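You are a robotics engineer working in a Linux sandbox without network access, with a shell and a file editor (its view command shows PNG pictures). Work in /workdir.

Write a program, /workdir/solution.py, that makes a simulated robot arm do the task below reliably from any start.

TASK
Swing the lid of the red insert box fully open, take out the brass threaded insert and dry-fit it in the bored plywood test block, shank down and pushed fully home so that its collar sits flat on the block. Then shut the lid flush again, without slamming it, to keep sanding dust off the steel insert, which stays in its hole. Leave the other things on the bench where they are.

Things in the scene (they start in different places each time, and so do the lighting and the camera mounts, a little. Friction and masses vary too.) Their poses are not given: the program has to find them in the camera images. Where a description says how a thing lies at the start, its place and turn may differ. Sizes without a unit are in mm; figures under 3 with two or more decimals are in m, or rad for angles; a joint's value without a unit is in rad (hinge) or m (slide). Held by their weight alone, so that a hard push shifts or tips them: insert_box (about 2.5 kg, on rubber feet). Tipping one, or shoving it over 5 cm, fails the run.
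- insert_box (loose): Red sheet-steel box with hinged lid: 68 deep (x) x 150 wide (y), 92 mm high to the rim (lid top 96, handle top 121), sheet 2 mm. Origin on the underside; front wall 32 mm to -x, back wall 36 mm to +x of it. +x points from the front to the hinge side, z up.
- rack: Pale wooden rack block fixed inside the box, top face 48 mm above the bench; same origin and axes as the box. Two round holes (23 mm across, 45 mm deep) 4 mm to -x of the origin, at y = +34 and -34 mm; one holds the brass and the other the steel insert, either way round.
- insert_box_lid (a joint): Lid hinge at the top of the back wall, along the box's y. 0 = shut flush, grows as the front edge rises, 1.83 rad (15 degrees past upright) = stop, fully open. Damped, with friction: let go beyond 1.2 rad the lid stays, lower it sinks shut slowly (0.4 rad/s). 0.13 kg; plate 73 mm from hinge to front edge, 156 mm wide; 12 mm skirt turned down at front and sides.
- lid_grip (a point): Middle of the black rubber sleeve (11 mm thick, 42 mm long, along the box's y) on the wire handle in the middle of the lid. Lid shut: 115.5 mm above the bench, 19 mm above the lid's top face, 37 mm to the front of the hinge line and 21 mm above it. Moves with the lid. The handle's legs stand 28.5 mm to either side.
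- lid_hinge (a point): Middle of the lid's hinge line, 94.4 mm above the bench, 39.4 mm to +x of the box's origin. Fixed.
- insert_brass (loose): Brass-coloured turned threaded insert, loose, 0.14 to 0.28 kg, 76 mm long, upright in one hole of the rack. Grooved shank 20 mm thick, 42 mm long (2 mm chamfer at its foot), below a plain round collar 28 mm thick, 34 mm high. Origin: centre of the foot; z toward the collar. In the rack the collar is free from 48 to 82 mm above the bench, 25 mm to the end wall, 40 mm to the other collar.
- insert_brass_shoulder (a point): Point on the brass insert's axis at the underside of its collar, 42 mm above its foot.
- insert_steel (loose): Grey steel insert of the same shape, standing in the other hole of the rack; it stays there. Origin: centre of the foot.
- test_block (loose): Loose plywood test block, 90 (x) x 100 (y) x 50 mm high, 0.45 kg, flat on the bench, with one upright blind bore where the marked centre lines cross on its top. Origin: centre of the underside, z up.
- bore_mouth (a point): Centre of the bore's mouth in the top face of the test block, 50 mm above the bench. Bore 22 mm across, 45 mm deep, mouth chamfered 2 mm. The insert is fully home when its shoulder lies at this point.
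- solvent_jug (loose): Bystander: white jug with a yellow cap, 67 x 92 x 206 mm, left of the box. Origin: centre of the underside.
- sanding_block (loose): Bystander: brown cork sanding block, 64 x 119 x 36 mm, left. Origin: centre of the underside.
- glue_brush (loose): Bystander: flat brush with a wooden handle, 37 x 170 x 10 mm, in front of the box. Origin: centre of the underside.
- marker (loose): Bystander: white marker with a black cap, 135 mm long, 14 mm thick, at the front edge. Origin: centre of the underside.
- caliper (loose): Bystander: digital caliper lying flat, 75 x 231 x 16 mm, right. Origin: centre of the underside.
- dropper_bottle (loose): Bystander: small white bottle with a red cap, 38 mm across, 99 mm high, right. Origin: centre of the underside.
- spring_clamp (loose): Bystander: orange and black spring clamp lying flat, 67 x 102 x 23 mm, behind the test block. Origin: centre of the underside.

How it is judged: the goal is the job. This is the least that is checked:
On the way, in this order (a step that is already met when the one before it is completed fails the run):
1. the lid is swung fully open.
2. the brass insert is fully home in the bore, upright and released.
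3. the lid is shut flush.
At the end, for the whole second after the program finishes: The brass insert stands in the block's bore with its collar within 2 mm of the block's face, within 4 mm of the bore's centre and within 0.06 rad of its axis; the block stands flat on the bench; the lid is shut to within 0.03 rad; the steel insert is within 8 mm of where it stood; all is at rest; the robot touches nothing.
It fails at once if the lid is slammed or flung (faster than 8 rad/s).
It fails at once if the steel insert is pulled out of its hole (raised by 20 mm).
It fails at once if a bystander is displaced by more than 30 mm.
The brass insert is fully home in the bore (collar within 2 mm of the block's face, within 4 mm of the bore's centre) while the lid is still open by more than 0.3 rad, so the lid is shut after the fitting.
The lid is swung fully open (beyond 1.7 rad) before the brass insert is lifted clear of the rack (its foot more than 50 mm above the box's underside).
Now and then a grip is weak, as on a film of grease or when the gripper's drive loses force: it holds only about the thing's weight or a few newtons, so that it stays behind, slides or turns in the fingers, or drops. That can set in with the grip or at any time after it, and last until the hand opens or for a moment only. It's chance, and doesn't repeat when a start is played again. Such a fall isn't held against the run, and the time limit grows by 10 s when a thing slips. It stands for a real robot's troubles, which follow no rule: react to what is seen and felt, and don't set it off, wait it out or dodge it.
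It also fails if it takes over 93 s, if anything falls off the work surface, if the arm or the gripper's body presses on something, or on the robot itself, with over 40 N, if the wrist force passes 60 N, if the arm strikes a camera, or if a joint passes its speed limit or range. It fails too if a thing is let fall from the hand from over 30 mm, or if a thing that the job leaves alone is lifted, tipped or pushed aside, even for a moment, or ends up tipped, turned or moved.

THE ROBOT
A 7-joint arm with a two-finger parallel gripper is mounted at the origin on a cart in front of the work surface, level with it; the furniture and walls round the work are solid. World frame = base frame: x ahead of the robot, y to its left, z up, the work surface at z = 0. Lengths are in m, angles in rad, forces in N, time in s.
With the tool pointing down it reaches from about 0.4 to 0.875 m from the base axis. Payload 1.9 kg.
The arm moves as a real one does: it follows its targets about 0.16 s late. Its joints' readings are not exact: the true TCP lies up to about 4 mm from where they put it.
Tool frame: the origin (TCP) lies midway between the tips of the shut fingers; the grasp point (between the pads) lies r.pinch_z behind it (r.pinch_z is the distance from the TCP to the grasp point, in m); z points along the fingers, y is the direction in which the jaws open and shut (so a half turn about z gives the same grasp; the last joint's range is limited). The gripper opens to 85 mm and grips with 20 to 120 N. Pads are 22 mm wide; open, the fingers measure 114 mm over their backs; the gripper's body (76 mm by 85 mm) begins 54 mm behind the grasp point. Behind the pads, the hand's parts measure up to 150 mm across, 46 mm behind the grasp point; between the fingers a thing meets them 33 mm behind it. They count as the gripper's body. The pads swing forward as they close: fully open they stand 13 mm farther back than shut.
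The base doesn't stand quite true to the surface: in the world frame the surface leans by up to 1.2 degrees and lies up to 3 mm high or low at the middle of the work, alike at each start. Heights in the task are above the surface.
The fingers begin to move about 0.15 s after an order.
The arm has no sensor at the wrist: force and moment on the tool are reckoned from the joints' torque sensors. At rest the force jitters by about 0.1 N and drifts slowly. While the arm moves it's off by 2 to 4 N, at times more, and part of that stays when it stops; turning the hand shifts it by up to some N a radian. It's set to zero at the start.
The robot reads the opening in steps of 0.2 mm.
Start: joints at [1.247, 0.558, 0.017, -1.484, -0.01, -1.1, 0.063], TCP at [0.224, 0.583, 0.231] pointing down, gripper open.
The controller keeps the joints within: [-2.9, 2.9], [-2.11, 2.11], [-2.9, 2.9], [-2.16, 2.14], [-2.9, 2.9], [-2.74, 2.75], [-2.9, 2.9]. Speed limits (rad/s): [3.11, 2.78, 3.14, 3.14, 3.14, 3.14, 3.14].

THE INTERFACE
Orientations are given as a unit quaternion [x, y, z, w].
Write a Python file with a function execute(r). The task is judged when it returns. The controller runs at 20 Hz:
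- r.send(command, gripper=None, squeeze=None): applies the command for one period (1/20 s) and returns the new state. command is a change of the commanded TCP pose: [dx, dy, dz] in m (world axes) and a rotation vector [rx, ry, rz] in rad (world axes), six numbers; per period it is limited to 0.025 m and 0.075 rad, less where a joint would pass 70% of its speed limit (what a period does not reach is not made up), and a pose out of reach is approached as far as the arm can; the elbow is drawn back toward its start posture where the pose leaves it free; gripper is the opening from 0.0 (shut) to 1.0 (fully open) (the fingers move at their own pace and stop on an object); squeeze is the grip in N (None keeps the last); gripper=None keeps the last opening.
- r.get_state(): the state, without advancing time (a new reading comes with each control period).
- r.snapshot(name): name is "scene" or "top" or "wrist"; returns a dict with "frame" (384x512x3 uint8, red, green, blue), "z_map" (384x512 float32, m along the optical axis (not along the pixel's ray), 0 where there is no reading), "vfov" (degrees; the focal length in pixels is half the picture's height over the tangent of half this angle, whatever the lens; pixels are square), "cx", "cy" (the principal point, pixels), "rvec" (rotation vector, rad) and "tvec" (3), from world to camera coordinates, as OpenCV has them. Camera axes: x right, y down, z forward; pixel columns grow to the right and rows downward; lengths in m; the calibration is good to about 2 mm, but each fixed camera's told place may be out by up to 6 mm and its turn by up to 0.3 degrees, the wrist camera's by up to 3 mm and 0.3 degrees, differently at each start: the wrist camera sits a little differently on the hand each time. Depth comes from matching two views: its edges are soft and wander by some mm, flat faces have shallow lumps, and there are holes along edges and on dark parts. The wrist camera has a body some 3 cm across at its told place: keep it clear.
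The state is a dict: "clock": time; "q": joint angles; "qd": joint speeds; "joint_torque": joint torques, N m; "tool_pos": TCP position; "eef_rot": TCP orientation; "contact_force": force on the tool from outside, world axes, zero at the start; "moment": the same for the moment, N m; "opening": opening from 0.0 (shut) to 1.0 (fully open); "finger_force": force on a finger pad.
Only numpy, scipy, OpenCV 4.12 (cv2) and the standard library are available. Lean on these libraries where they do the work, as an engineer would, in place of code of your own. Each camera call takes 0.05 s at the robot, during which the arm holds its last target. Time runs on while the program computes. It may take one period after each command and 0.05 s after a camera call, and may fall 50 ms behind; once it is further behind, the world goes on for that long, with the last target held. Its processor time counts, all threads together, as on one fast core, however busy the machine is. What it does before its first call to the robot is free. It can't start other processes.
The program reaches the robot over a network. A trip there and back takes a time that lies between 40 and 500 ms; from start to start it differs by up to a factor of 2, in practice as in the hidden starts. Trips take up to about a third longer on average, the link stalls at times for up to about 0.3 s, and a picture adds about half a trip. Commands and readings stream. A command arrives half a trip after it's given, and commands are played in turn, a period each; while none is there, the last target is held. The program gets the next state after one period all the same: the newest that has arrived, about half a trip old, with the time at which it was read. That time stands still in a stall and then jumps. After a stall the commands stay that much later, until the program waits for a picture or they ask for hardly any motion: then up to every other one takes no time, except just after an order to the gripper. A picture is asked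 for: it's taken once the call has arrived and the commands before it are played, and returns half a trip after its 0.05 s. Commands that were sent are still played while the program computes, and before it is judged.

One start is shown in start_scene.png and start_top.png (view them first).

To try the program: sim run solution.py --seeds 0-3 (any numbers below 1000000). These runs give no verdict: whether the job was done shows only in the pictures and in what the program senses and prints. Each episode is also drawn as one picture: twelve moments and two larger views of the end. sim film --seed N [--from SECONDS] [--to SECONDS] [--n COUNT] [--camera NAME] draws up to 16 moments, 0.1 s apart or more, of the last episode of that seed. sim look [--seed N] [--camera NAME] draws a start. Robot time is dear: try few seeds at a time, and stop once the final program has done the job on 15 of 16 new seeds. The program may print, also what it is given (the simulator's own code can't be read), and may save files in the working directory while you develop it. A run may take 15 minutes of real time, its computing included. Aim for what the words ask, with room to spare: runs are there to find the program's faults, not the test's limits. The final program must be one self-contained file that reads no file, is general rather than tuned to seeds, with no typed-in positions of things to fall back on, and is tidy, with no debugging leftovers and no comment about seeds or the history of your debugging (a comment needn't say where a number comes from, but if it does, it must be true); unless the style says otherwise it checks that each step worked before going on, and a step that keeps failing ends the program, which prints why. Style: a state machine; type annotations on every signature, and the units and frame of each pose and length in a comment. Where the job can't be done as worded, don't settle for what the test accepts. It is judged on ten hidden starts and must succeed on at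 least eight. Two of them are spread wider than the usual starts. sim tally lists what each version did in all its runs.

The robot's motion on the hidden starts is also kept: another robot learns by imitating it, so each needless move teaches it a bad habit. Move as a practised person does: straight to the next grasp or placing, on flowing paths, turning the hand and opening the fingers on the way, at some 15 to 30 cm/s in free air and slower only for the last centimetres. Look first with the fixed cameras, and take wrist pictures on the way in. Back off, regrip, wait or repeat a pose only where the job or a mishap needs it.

View /workdir/start_scene.png

View /workdir/start_top.png

```bash
cd /workdir; ls -la; sim --help; sim run --help; sim film --help; sim look --help; nproc; python3 -c "import numpy, scipy, cv2, sys; print(sys.version, numpy.__version__, scipy.__version__)"; python3 -c "import matplotlib"
```

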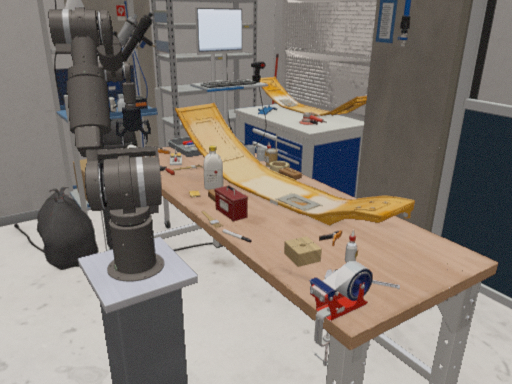

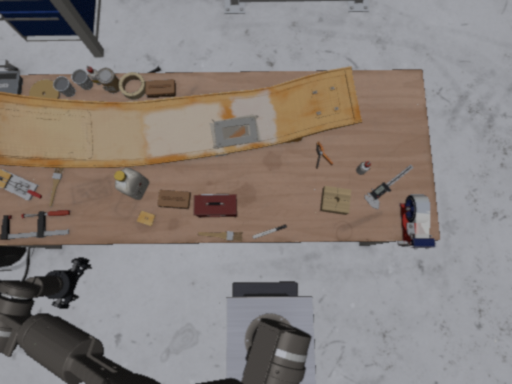

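```text
total 532
drwxr-xr-x  3 agent agent   4096 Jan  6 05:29 .
drwxr-xr-x 23 root  root    4096 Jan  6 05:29 ..
drwxr-xr-x  2 agent agent   4096 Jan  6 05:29 pics
-rw-r--r--  1 agent agent 326330 Jan  1  1970 start_scene.png
-rw-r--r--  1 agent agent 203794 Jan  1  1970 start_top.png
usage: sim [-h] {run,look,film,tally} ...

positional arguments:
  {run,look,film,tally}

options:
  -h, --help            show this help message and exit
usage: sim run [-h] [--seeds SEEDS] [--film] program

positional arguments:
  program

options:
  -h, --help     show this help message and exit
  --seeds SEEDS
  --film
usage: sim film [-h] [--seed SEED] [--from START] [--to STOP] [--n N]
                [--camera CAMERA]

options:
  -h, --help       show this help message and exit
  --seed SEED
  --from START
  --to STOP
  --n N
  --camera CAMERA
usage: sim look [-h] [--seed SEED] [--camera CAMERA]

options:
  -h, --help       show this help message and exit
  --seed SEED
  --camera CAMERA
4
3.13.15 (main, Aug  5 2026, 12:25:43) [GCC 15.3.0] 2.3.5 1.16.1
Traceback (most recent call last):
  File "<string>", line 1, in <module>
    import matplotlib
ModuleNotFoundError: No module named 'matplotlib'
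```

```bash
cd /workdir; mkdir -p data; cat > grab.py <<'E'
import numpy as np, pickle, time, os
def execute(r):
    s=r.get_state(); print(s, r.pinch_z, [a for a in dir(r) if not a.startswith('_')])
    d={'s':s}
    for n in ('top','scene','wrist'):
        d[n]=r.snapshot(n); print(n, r.get_state()['clock'], {k:v for k,v in d[n].items() if k not in('frame','z_map')})
    pickle.dump(d,open('data/g_%d.pkl'%(time.time()*1000),'wb'))
E
sim run grab.py --seeds 0-3; ls data pics
```

```text
seed 0: ran (1.72 s)
  peaks (forces smoothed over 0.04 s; joint_speed as a share of its limit): {'wrist_N': 0.08, 'joint_speed': 0.0}
  printed:
    {'clock': 0.0, 'q': array([ 1.24720404,  0.55883842,  0.01743096, -1.48482541, -0.01020484,
           -1.09964942,  0.06263347]), 'qd': array([-1.69281554e-03, -8.13714731e-04, -1.63951599e-03, -7.41785798e-05,
            1.13108726e-03,  2.26561763e-03, -1.49433179e-04]), 'joint_torque': array([-7.44769723e-01, -7.63328205e+01, -2.53558108e+00,  1.99910486e+01,
           -7.46161601e-01,  3.29522965e-02,  1.36979271e-02]), 'tool_pos': array([0.22393374, 0.58314052, 0.23042713]), 'eef_rot': array([ 8.24200772e-01,  5.66297110e-01, -6.89874118e-04,  4.41335038e-04]), 'contact_force': array([0., 0., 0.]), 'moment': array([-0.00203562, -0.00131672, -0.0030619 ]), 'finger_force': 0.0, 'opening': 1.0008196721311475} 0.0187 ['Unreachable', 'get_state', 'pinch_z', 'send', 'snapshot']
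    top 0.1167 {'vfov': 55.34564845004183, 'cx': 252.72017578271192, 'cy': 192.57241630977623, 'rvec': array([ 2.12307577, -2.12929395,  0.22199613]), 'tvec': array([0.06081504, 0.54986511, 1.30466417])}
    scene 0.2583 {'vfov': 46.67650120718048, 'cx': 259.3637438717945, 'cy': 197.82760186809855, 'rvec': array([ 1.90374175, -0.61163874,  0.35210247]), 'tvec': array([-0.40695456,  0.22965422,  1.47636522])}
    wrist 0.4 {'vfov': 69.88782038732624, 'cx': 260.26532193915375, 'cy': 192.422804346536, 'rvec': array([-2.83458086,  0.52774282,  0.06870275]), 'tvec': array([0.02115032, 0.57126701, 0.54023651])}
seed 1: ran (1.64 s)
  peaks (forces smoothed over 0.04 s; joint_speed as a share of its limit): {'wrist_N': 0.08, 'joint_speed': 0.0}
  printed:
    {'clock': 0.0, 'q': array([ 1.24722548,  0.55885807,  0.01740106, -1.48484675, -0.01019878,
           -1.09959271,  0.06259109]), 'qd': array([-0.00144995, -0.00019691,  0.00152919,  0.00136263,  0.00133957,
            0.00100493,  0.00032639]), 'joint_torque': array([-7.42771227e-01, -7.63179498e+01, -2.52843218e+00,  2.00087505e+01,
           -7.32914959e-01,  3.86636921e-02,  1.34650918e-02]), 'tool_pos': array([0.22393636, 0.58314343, 0.23040888]), 'eef_rot': array([ 8.24190615e-01,  5.66311904e-01, -6.80740152e-04,  4.40491078e-04]), 'contact_force': array([0., 0., 0.]), 'moment': array([ 0.00302151, -0.00691308,  0.00204531]), 'finger_force': 0.0, 'opening': 1.0008196721311475} 0.0187 ['Unreachable', 'get_state', 'pinch_z', 'send', 'snapshot']
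    top 0.1 {'vfov': 55.34564845004183, 'cx': 252.72017578271192, 'cy': 192.57241630977623, 'rvec': array([ 2.12245057, -2.15979631,  0.20116606]), 'tvec': array([0.0509539 , 0.51613465, 1.31356358])}
    scene 0.2083 {'vfov': 46.67650120718048, 'cx': 259.3637438717945, 'cy': 197.82760186809855, 'rvec': array([ 1.91355825, -0.59055811,  0.37520237]), 'tvec': array([-0.42508041,  0.22946592,  1.45255544])}
    wrist 0.325 {'vfov': 69.88782038732624, 'cx': 260.26532193915375, 'cy': 192.422804346536, 'rvec': array([-2.83456092,  0.52773903,  0.06870579]), 'tvec': array([0.02114958, 0.57126258, 0.54023067])}
seed 2: ran (1.64 s)
  peaks (forces smoothed over 0.04 s; joint_speed as a share of its limit): {'wrist_N': 0.08, 'joint_speed': 0.0}
  printed:
    {'clock': 0.0, 'q': array([ 1.24725434,  0.5588588 ,  0.01741485, -1.48482741, -0.01022211,
           -1.09957551,  0.06260538]), 'qd': array([ 0.00100337,  0.00046575,  0.0007313 , -0.001285  ,  0.00113454,
            0.00015749, -0.000187  ]), 'joint_torque': array([-7.45037997e-01, -7.63315994e+01, -2.55065764e+00,  1.99908864e+01,
           -7.42087611e-01,  3.39615506e-02, -2.38710018e-03]), 'tool_pos': array([0.22392378, 0.58316669, 0.23041549]), 'eef_rot': array([ 8.24180236e-01,  5.66327034e-01, -6.62402747e-04,  4.34752548e-04]), 'contact_force': array([0., 0., 0.]), 'moment': array([ 0.00076096,  0.00396997, -0.00216219]), 'finger_force': 0.0, 'opening': 1.0008196721311475} 0.0187 ['Unreachable', 'get_state', 'pinch_z', 'send', 'snapshot']
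    top 0.1 {'vfov': 55.34564845004183, 'cx': 252.72017578271192, 'cy': 192.57241630977623, 'rvec': array([ 2.10042292, -2.15131599,  0.20952172]), 'tvec': array([0.06008053, 0.53333782, 1.33393109])}
    scene 0.2167 {'vfov': 46.67650120718048, 'cx': 259.3637438717945, 'cy': 197.82760186809855, 'rvec': array([ 1.92078672, -0.58244671,  0.37764755]), 'tvec': array([-0.41704065,  0.21477447,  1.48167228])}
    wrist 0.325 {'vfov': 69.88782038732624, 'cx': 260.26532193915375, 'cy': 192.422804346536, 'rvec': array([-2.83456092,  0.52773903,  0.06870579]), 'tvec': array([0.02115477, 0.57127003, 0.54022489])}
seed 3: ran (1.67 s)
  peaks (forces smoothed over 0.04 s; joint_speed as a share of its limit): {'wrist_N': 0.08, 'joint_speed': 0.0}
  printed:
    {'clock': 0.0, 'q': array([ 1.24723355,  0.55885494,  0.01739344, -1.48482985, -0.01016992,
           -1.09960401,  0.06261214]), 'qd': array([ 0.00013643,  0.00079354, -0.00059178, -0.0008983 ,  0.00032989,
           -0.00126631, -0.00040359]), 'joint_torque': array([-7.29940347e-01, -7.63252491e+01, -2.54289380e+00,  1.99773057e+01,
           -7.42474222e-01,  4.25928856e-02,  1.65686732e-02]), 'tool_pos': array([0.22392901, 0.58314976, 0.23041588]), 'eef_rot': array([ 8.24199884e-01,  5.66298419e-01, -6.83966451e-04,  4.29360895e-04]), 'contact_force': array([0., 0., 0.]), 'moment': array([-0.00201095, -0.00279558, -0.00427493]), 'finger_force': 0.0, 'opening': 1.0008196721311475} 0.0187 ['Unreachable', 'get_state', 'pinch_z', 'send', 'snapshot']
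    top 0.1 {'vfov': 55.34564845004183, 'cx': 252.72017578271192, 'cy': 192.57241630977623, 'rvec': array([ 2.12102272, -2.14565979,  0.19812885]), 'tvec': array([0.05306699, 0.53149619, 1.33255573])}
    scene 0.225 {'vfov': 46.67650120718048, 'cx': 259.3637438717945, 'cy': 197.82760186809855, 'rvec': array([ 1.92800113, -0.55119245,  0.38611319]), 'tvec': array([-0.4111105 ,  0.21788028,  1.47256209])}
    wrist 0.3417 {'vfov': 69.88782038732624, 'cx': 260.26532193915375, 'cy': 192.422804346536, 'rvec': array([-2.83458041,  0.52773988,  0.06870314]), 'tvec': array([0.02115211, 0.5712695 , 0.54023459])}
4 run
data:
g_1799213389552.pkl
g_1799213389596.pkl
g_1799213389636.pkl
g_1799213389815.pkl

pics:
```

```bash
cd /workdir; cat > v1.py <<'E'
import pickle,glob,cv2,numpy as np
from scipy.spatial.transform import Rotation as R
np.set_printoptions(precision=4,suppress=True)
fs=sorted(glob.glob('data/g_*'))
rows=[]
for f in fs:
    d=pickle.load(open(f,'rb'))
    for n in('top','scene','wrist'):
        s=d[n];Rm=R.from_rotvec(s['rvec']).as_matrix();c=-Rm.T@s['tvec'];print(n,c)
    Rt=R.from_quat(d['s']['eef_rot']).as_matrix()
    print(Rt.T@(c-d['s']['tool_pos']),'\n',Rt.T@Rm.T)
    t=d['top'];
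    a=cv2.resize(t['frame'][130:260,120:420],None,fx=3,fy=3,interpolation=cv2.INTER_CUBIC)[...,::-1]
    s=t;Rm=R.from_rotvec(s['rvec']).as_matrix();f_=192/np.tan(np.radians(s['vfov'])/2)
    v,u=np.mgrid[:384,:512];z=s['z_map'];P=(np.dstack([(u-s['cx'])/f_*z,(v-s['cy'])/f_*z,z])-s['tvec'])@Rm
    h=cv2.applyColorMap(np.clip((P[...,2]+.02)/.15*255,0,255).astype('u1'),cv2.COLORMAP_TURBO);h[z==0]=0
    b=cv2.resize(h[130:260,120:420],None,fx=3,fy=3,interpolation=cv2.INTER_NEAREST)
    rows.append(np.hstack([a,b]))
cv2.imwrite('a.png',np.vstack(rows))
cv2.imwrite('b.png',np.hstack([cv2.resize(d[n]['frame'][...,::-1],None,fx=1.8,fy=1.8) for n in('scene','wrist')]))
E
python3 v1.py
```

View /workdir/a.png

View /workdir/b.png

```text
top [0.2904 0.0608 1.4046]
scene [-0.3462 -1.2752  0.7993]
wrist [0.2289 0.653  0.3739]
[ 0.0668 -0.0204 -0.1436] 
 [[-0.0013 -0.9663 -0.2573]
 [ 1.     -0.0014  0.0003]
 [-0.0006 -0.2573  0.9663]]
top [0.2885 0.0684 1.3808]
scene [-0.335  -1.2683  0.7889]
wrist [0.2289 0.653  0.3739]
[ 0.0668 -0.0204 -0.1436] 
 [[-0.0013 -0.9663 -0.2573]
 [ 1.     -0.0014  0.0002]
 [-0.0006 -0.2573  0.9663]]
top [0.2753 0.0613 1.4099]
scene [-0.3558 -1.2869  0.7954]
wrist [0.2289 0.653  0.3739]
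[ 0.0668 -0.0204 -0.1436] 
 [[-0.0014 -0.9663 -0.2573]
 [ 1.     -0.0015  0.0002]
 [-0.0006 -0.2573  0.9663]]
top [0.2888 0.0792 1.3851]
scene [-0.3512 -1.2868  0.7867]
wrist [0.2289 0.653  0.3739]
[ 0.0668 -0.0204 -0.1436] 
 [[-0.0013 -0.9663 -0.2573]
 [ 1.     -0.0014  0.0002]
 [-0.0006 -0.2573  0.9663]]
```

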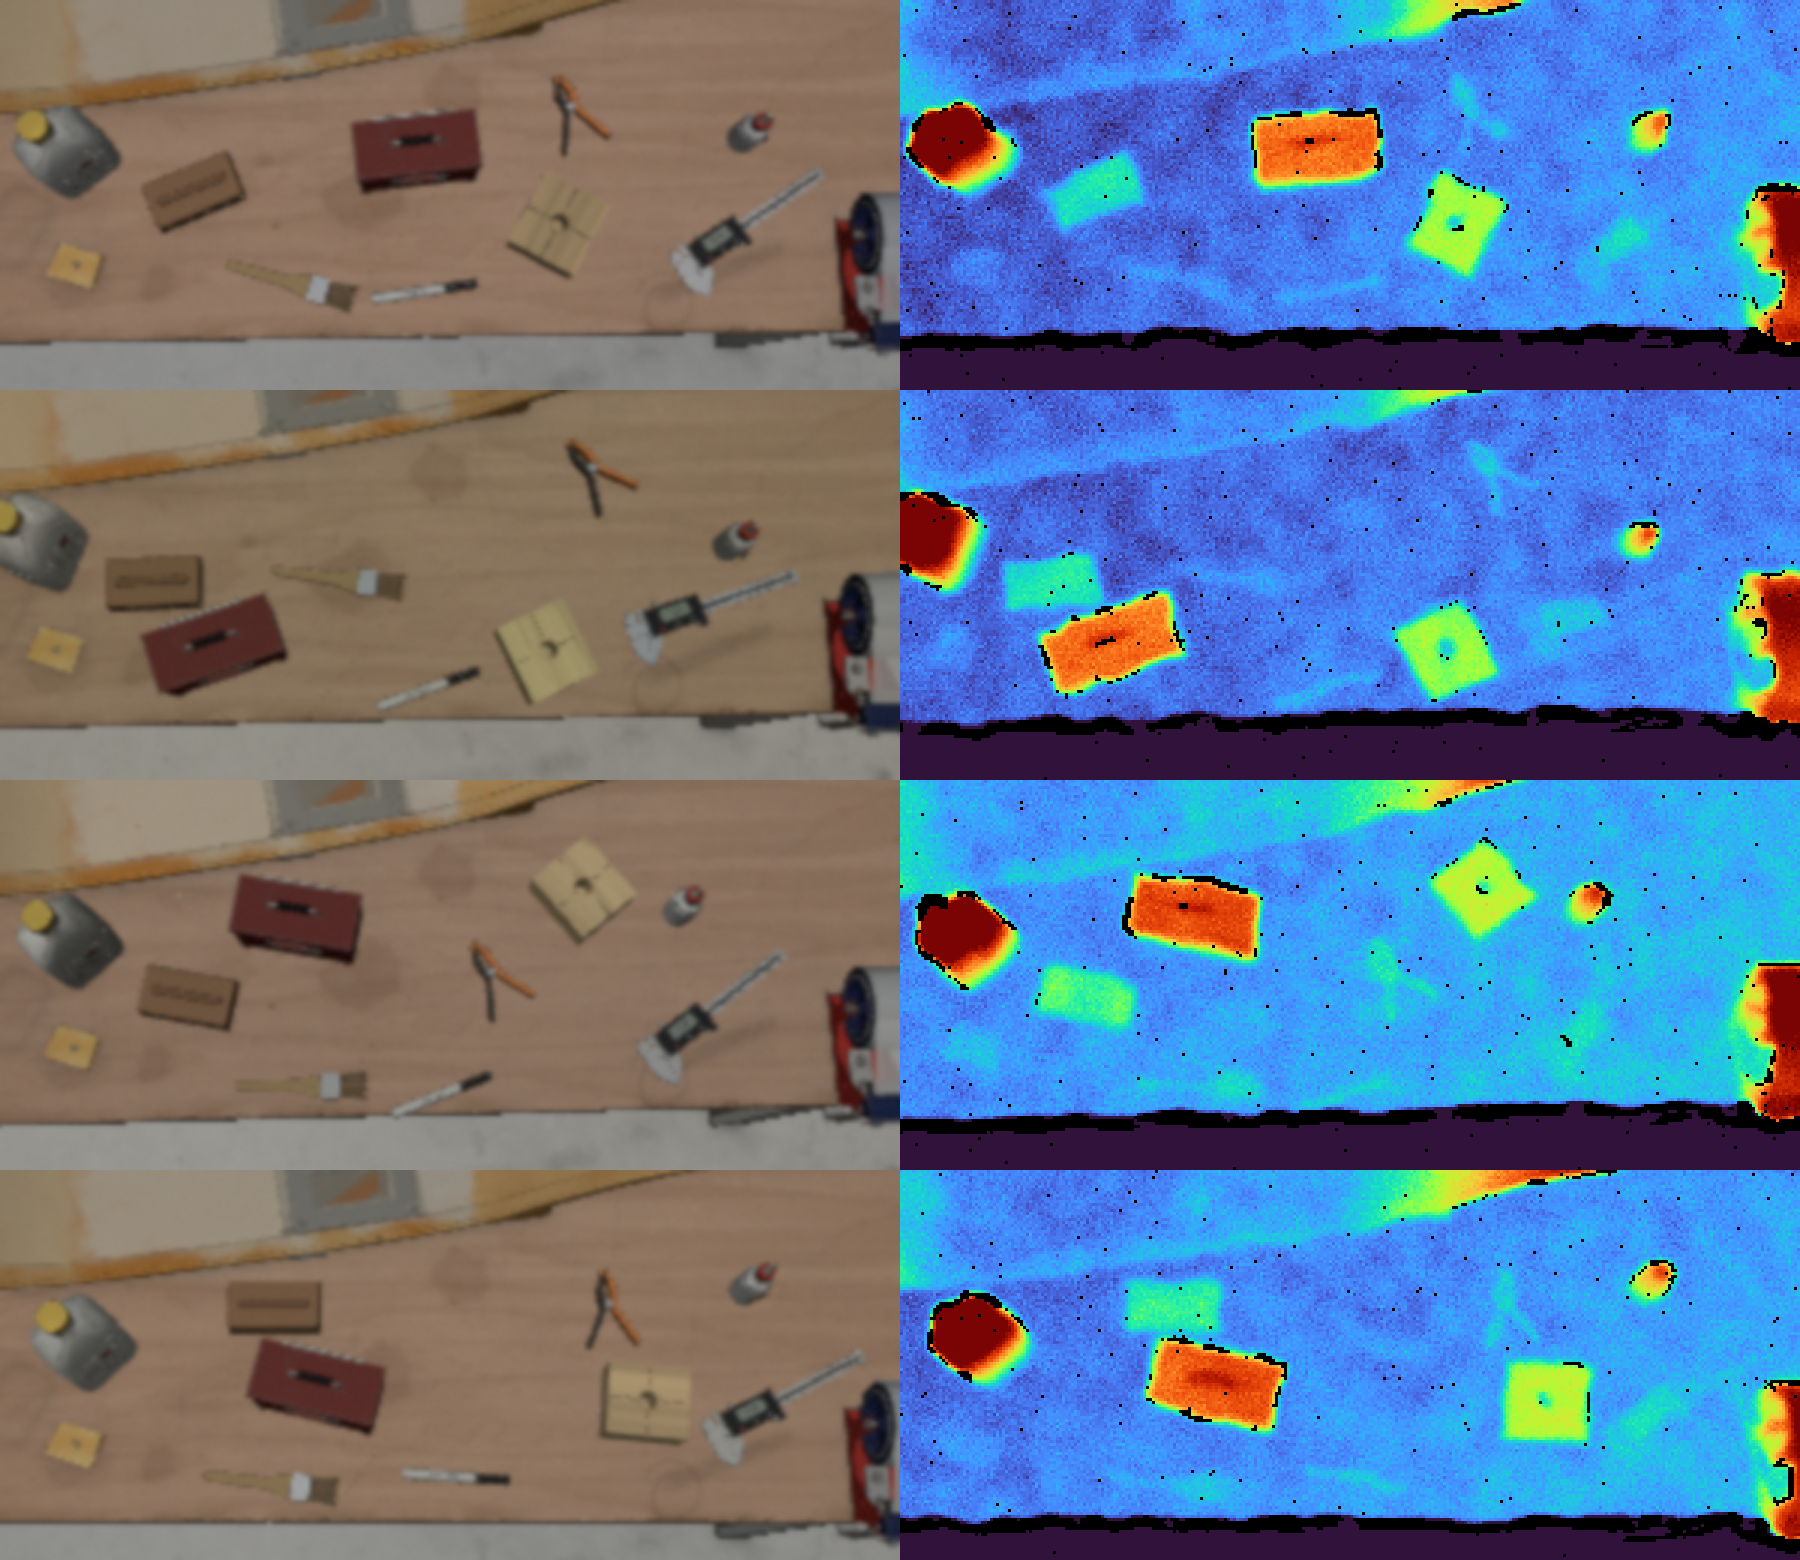

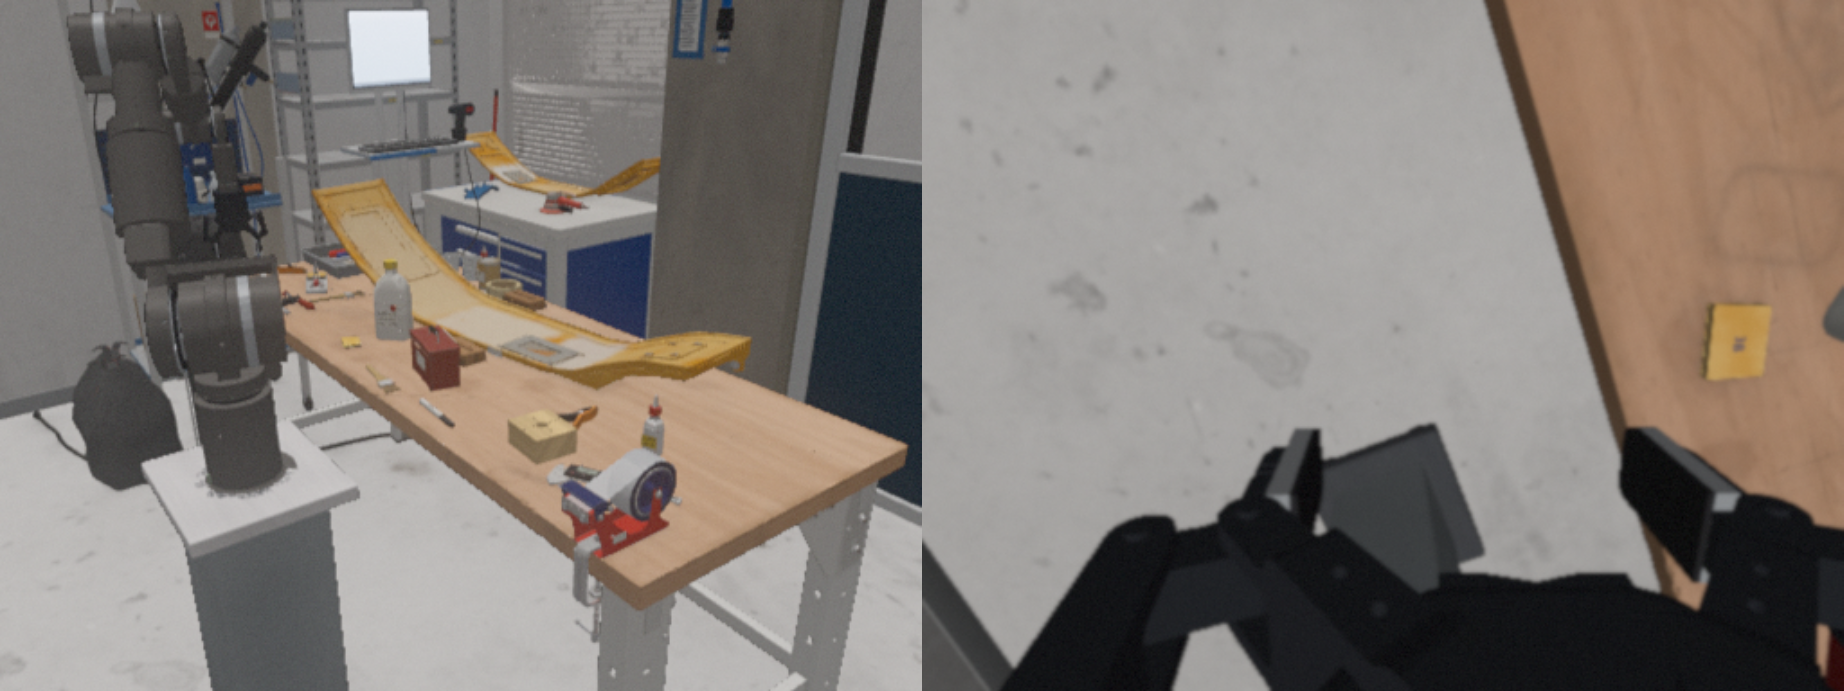

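```bash
cd /workdir; cat > ex.py <<'E'
import numpy as np, pickle, time, cv2
from scipy.spatial.transform import Rotation as R, Slerp
def cloud(s):
    Rm=R.from_rotvec(s['rvec']).as_matrix();f=192/np.tan(np.radians(s['vfov'])/2)
    v,u=np.mgrid[:384,:512];z=s['z_map'];return (np.dstack([(u-s['cx'])/f*z,(v-s['cy'])/f*z,z])-s['tvec'])@Rm
def find(s):
    P=cloud(s);ok=(s['z_map']>0)&(P[...,0]>.4)&(P[...,0]<.85)&(abs(P[...,1])<.6)
    Q=P[ok&(abs(P[...,2])<.03)][::5];A=np.c_[Q[:,:2],np.ones(len(Q))];m=np.ones(len(Q),bool)
    for t in(.01,.006,.004,.004):
        c=np.linalg.lstsq(A[m],Q[m,2],rcond=None)[0];m=abs(A@c-Q[:,2])<t
    h=P[...,2]-P[...,:2]@c[:2]-c[2];out=[]
    for lo,hi,sz in((.08,.125,(.076,.156)),(.041,.06,(.09,.1))):
        M=cv2.morphologyEx((ok&(h>lo)&(h<hi)).astype('u1'),cv2.MORPH_OPEN,np.ones((3,3)))
        n,L=cv2.connectedComponents(M);best=None
        for i in range(1,n):
            rc=cv2.minAreaRect(P[L==i][:,:2].astype('f4'));e=np.abs(np.sort(rc[1])-sz).sum()
            if best is None or e<best[0]:best=(e,rc)
        rc=best[1];a=np.radians(rc[2])+(np.pi/2 if rc[1][0]>rc[1][1] else 0);a=(a+np.pi/2)%np.pi-np.pi/2
        out.append((np.r_[rc[0],np.dot(c[:2],rc[0])+c[2]],a))
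    return c,out
def ori(yaw,tilt,head):
    return R.from_euler('z',yaw)*R.from_euler('y',tilt)*R.from_euler('z',head)*R.from_euler('x',np.pi)
def execute(r):
    s=r.get_state();log=[];pics=[]
    top=r.snapshot('top');pics.append(('w0',r.snapshot('wrist'),r.get_state()));c,((b,yaw),(k,_))=find(top);print(c,b,yaw,k)
    cur=[s['tool_pos'].copy(),R.from_quat(s['eef_rot'])]
    def go(p,o,g=None,name=None,mid=None):
        T=max(np.linalg.norm(p-cur[0])/.2,(o*cur[1].inv()).magnitude()/.75,.5);n=int(T*20)+1;p0,o0=cur;sl=Slerp([0,1],R.concatenate([o0,o]))
        for i in range(1,n+1):
            u=i/n;u=u*u*(3-2*u);pp=p0+(p-p0)*u;oo=sl(u)
            st=r.send(np.r_[pp-cur[0],(oo*cur[1].inv()).as_rotvec()],gripper=g);cur[:]=pp,oo;log.append((st,pp,oo.as_quat()))
            if mid and i==int(n*.8): pics.append((mid,r.snapshot('wrist'),r.get_state()))
        for i in range(10): st=r.send(np.zeros(6));log.append((st,pp,oo.as_quat()))
        print(name,st['clock'],np.round((st['tool_pos']-p)*1e3,2),np.round((R.from_quat(st['eef_rot'])*o.inv()).as_rotvec(),4),np.round(st['q'],2),np.round(st['contact_force'],1),st['opening'])
        pics.append((name,r.snapshot('wrist'),r.get_state()))
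    Z=R.from_euler('z',yaw)
    go(b+Z.apply([-.06,0,.22]),ori(yaw,-.5,np.pi/2),None,'a','amid')
    go(b+Z.apply([-.03,0,.17]),ori(yaw,-.5,np.pi/2),.3,'b')
    go(b+Z.apply([0,0,.15]),ori(yaw,0,np.pi/2),.15,'c')
    go(b+Z.apply([0.07,0,.15]),ori(yaw,.55,np.pi/2),0,'d')
    pics.append(('scene',r.snapshot('scene'),r.get_state()))
    go(b+Z.apply([0,0,.17]),ori(yaw,0,0),.5,'e')
    go(k+[0,0,.17],ori(0,0,0),.33,'f','fmid')
    go(k+[0,0,.10],ori(0,0,0),None,'g')
    go(k+[0,0,.17],ori(-.8,.5,0),None,'h')
    pickle.dump(dict(top=top,log=log,pics=pics,b=b,yaw=yaw,k=k,c=c),open('data/e_%.4f.pkl'%b[0],'wb'))
E
sim run ex.py --seeds 0-1; ls data pics
```

```text
seed 0: ran (17.56 s)
  peaks (forces smoothed over 0.04 s; joint_speed as a share of its limit): {'wrist_N': 1.32, 'joint_speed': 0.5}
  printed:
    [-0.00404307 -0.00980806  0.01028908] [0.51184005 0.16021121 0.00664831] -0.23436709751662477 [ 0.49613023 -0.24605735  0.01069654]
    a 3.25 [0.11 0.1  1.09] [ 0.0014 -0.0003  0.0017] [ 1.24  0.41 -0.69 -2.15 -0.35 -0.36 -0.38] [ 0.7  0.6 -1.2] 1.0008196721311475
    b 4.45 [-1.82 -1.2   0.42] [ 0.0011  0.0021 -0.0005] [ 1.13  0.55 -0.65 -2.15 -0.21 -0.2  -0.53] [-0.7  0.4 -2.3] 0.3002459016393443
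    c 5.8 [0.17 0.95 1.05] [ 0.0014 -0.0027  0.0012] [ 0.42  0.52 -0.08 -1.8   0.05 -0.83 -1.02] [-1.8  0.2 -1.3] 0.1487704918032787
    d 7.1917 [-0.47  2.29  0.91] [ 0.0058  0.0002 -0.0015] [ 0.1   0.87  0.17 -1.17  0.12 -1.6  -1.12] [-2.7  1.6 -0.1] 0.0
    e 10.175 [0.05 1.55 1.49] [-0.0004 -0.0026  0.0018] [ 0.57  0.55 -0.28 -1.72  0.19 -0.9   0.44] [ 7.6 -8.4 -0.2] 0.5004098360655738
    f 13.0083 [0.49 0.68 0.19] [ 0.0003 -0.0007  0.0027] [-0.31  0.53 -0.13 -1.71  0.08 -0.91 -0.47] [ 7.3 -5.5 -0.2] 0.33
    g 14.2 [ 0.6  -0.2   1.75] [-0.0015 -0.0024  0.0025] [-0.33  0.61 -0.09 -1.78  0.08 -0.75 -0.47] [ 4.4 -5.4  0.2] 0.33
    h 16.0917 [ 0.54  2.85 -2.02] [ 0.006   0.0003 -0.0025] [-0.46  0.79 -0.05 -1.29  0.18 -1.55  0.25] [  2.7 -10.   -5.2] 0.33
seed 1: ran (16.67 s)
  peaks (forces smoothed over 0.04 s; joint_speed as a share of its limit): {'wrist_N': 1.51, 'joint_speed': 0.56}
  printed:
    [-0.00397716 -0.00417201  0.00441009] [0.43564582 0.26605344 0.00156748] 0.2814622384965042 [ 0.436046   -0.13172103  0.00322541]
    a 2.675 [-1.99  5.09  1.28] [ 0.003   0.01   -0.0077] [ 1.6   0.44 -0.92 -2.15  0.41 -0.29 -1.41] [-0.6  4.7  0.7] 1.0008196721311475
    b 3.8417 [-2.71  5.1   0.84] [ 0.0011  0.0093 -0.0078] [ 1.34  0.5  -0.71 -2.15  0.57 -0.17 -1.61] [ 0.7  5.5 -0.5] 0.3002459016393443
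    c 5.1583 [-4.24  4.99 -1.47] [-0.0042  0.0119 -0.0101] [ 0.95  0.63 -0.49 -1.76  0.38 -0.86 -1.55] [2.7 4.5 1.8] 0.1487704918032787
    d 6.525 [-2.67  5.56 -0.57] [-0.0079  0.0071 -0.0071] [ 0.57  0.93 -0.11 -1.13  0.19 -1.64 -1.41] [ 3.5  4.3 -3.7] 0.0
    e 9.4583 [-3.28  6.55  0.64] [ 0.0088  0.003  -0.0062] [ 0.89  0.55 -0.39 -1.77  0.27 -0.87  0.1 ] [-4.4  0.  -0.1] 0.5004098360655738
    f 12.1917 [-2.27  6.2  -0.78] [ 0.0117  0.002  -0.0105] [ 0.06  0.45 -0.37 -1.93  0.24 -0.81 -0.43] [-5.5 -0.5 -0. ] 0.33
    g 13.3583 [-1.64  4.83  1.75] [ 0.0083 -0.0018 -0.0084] [ 0.    0.55 -0.3  -1.99  0.28 -0.64 -0.47] [-5.6  0.4  1.4] 0.33
    h 15.225 [-2.13  6.58 -0.64] [ 0.0067 -0.0006 -0.0142] [-0.22  0.67 -0.23 -1.6   0.33 -1.38  0.24] [-7.4  2.2 -0.7] 0.33
seed 0 drawn, picture: /workdir/pics/film_6_0.png
seed 1 drawn, picture: /workdir/pics/film_6_1.png
2 run
data:
e_0.4356.pkl
e_0.5118.pkl
g_1799213389552.pkl
g_1799213389596.pkl
g_1799213389636.pkl
g_1799213389815.pkl

pics:
film_6_0.png
film_6_1.png
```

```bash
cd /workdir; cat > kin.py <<'E'
import pickle,glob,numpy as np,cv2
from scipy.spatial.transform import Rotation as R
from scipy.optimize import least_squares
np.set_printoptions(precision=4,suppress=True,linewidth=150)
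D=[pickle.load(open(f,'rb')) for f in sorted(glob.glob('data/e_*'))]
L=[l[0] for d in D for l in d['log']][::3]
q=np.array([s['q'] for s in L]);p=np.array([s['tool_pos'] for s in L]);o=R.from_quat([s['eef_rot'] for s in L])
import itertools
best=[]
for sg in itertools.product([1,-1],repeat=7):
    r=R.identity(len(q))
    for i in range(7): r=r*R.from_euler('zy'[i%2],sg[i]*q[:,i:i+1])
    e=r.inv()*o;m=e.mean();best.append(((e*m.inv()).magnitude().max(),sg,m.as_rotvec()))
best.sort(key=lambda x:x[0]);print(best[:3]);sg=best[0][1]
r=R.identity(len(q));A=[r.as_matrix()]
for i in range(7): r=r*R.from_euler('zy'[i%2],sg[i]*q[:,i:i+1]);A.append(r.as_matrix())
M=np.concatenate([A[i] for i in (0,2,4,6)],axis=2).reshape(-1,12)
x=np.linalg.lstsq(M,p.ravel(),rcond=1e-6)[0];print(x.reshape(-1,3),abs(M@x-p.ravel()).max())
d=D[1];ims=[cv2.putText(s['frame'][...,::-1].copy(),n,(5,20),0,.7,(0,255,0),2) for n,s,_ in d['pics']]
ims+= [ims[0]*0]*(12-len(ims))
cv2.imwrite('a.png',np.vstack([np.hstack(ims[i:i+4]) for i in (0,4,8)]))
E
python3 kin.py
```

View /workdir/a.png

View /workdir/pics/film_6_0.png

```text
[(np.float64(7.015395815107651e-16), (1, 1, 1, -1, 1, -1, 1), array([-0.    ,  0.    ,  3.1416])), (np.float64(1.0859690556297033), (1, 1, 1, 1, -1, -1, -1), array([-2.9758,  0.0154,  0.4723])), (np.float64(1.1023356103602995), (1, 1, 1, -1, -1, -1, 1), array([ 0.1436, -0.2165, -2.9908]))]
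[[ 0.      0.      0.3014]
 [ 0.      0.09    0.5098]
 [-0.     -0.0698  0.3957]
 [ 0.     -0.054   0.3224]] 8.881784197001252e-16
```

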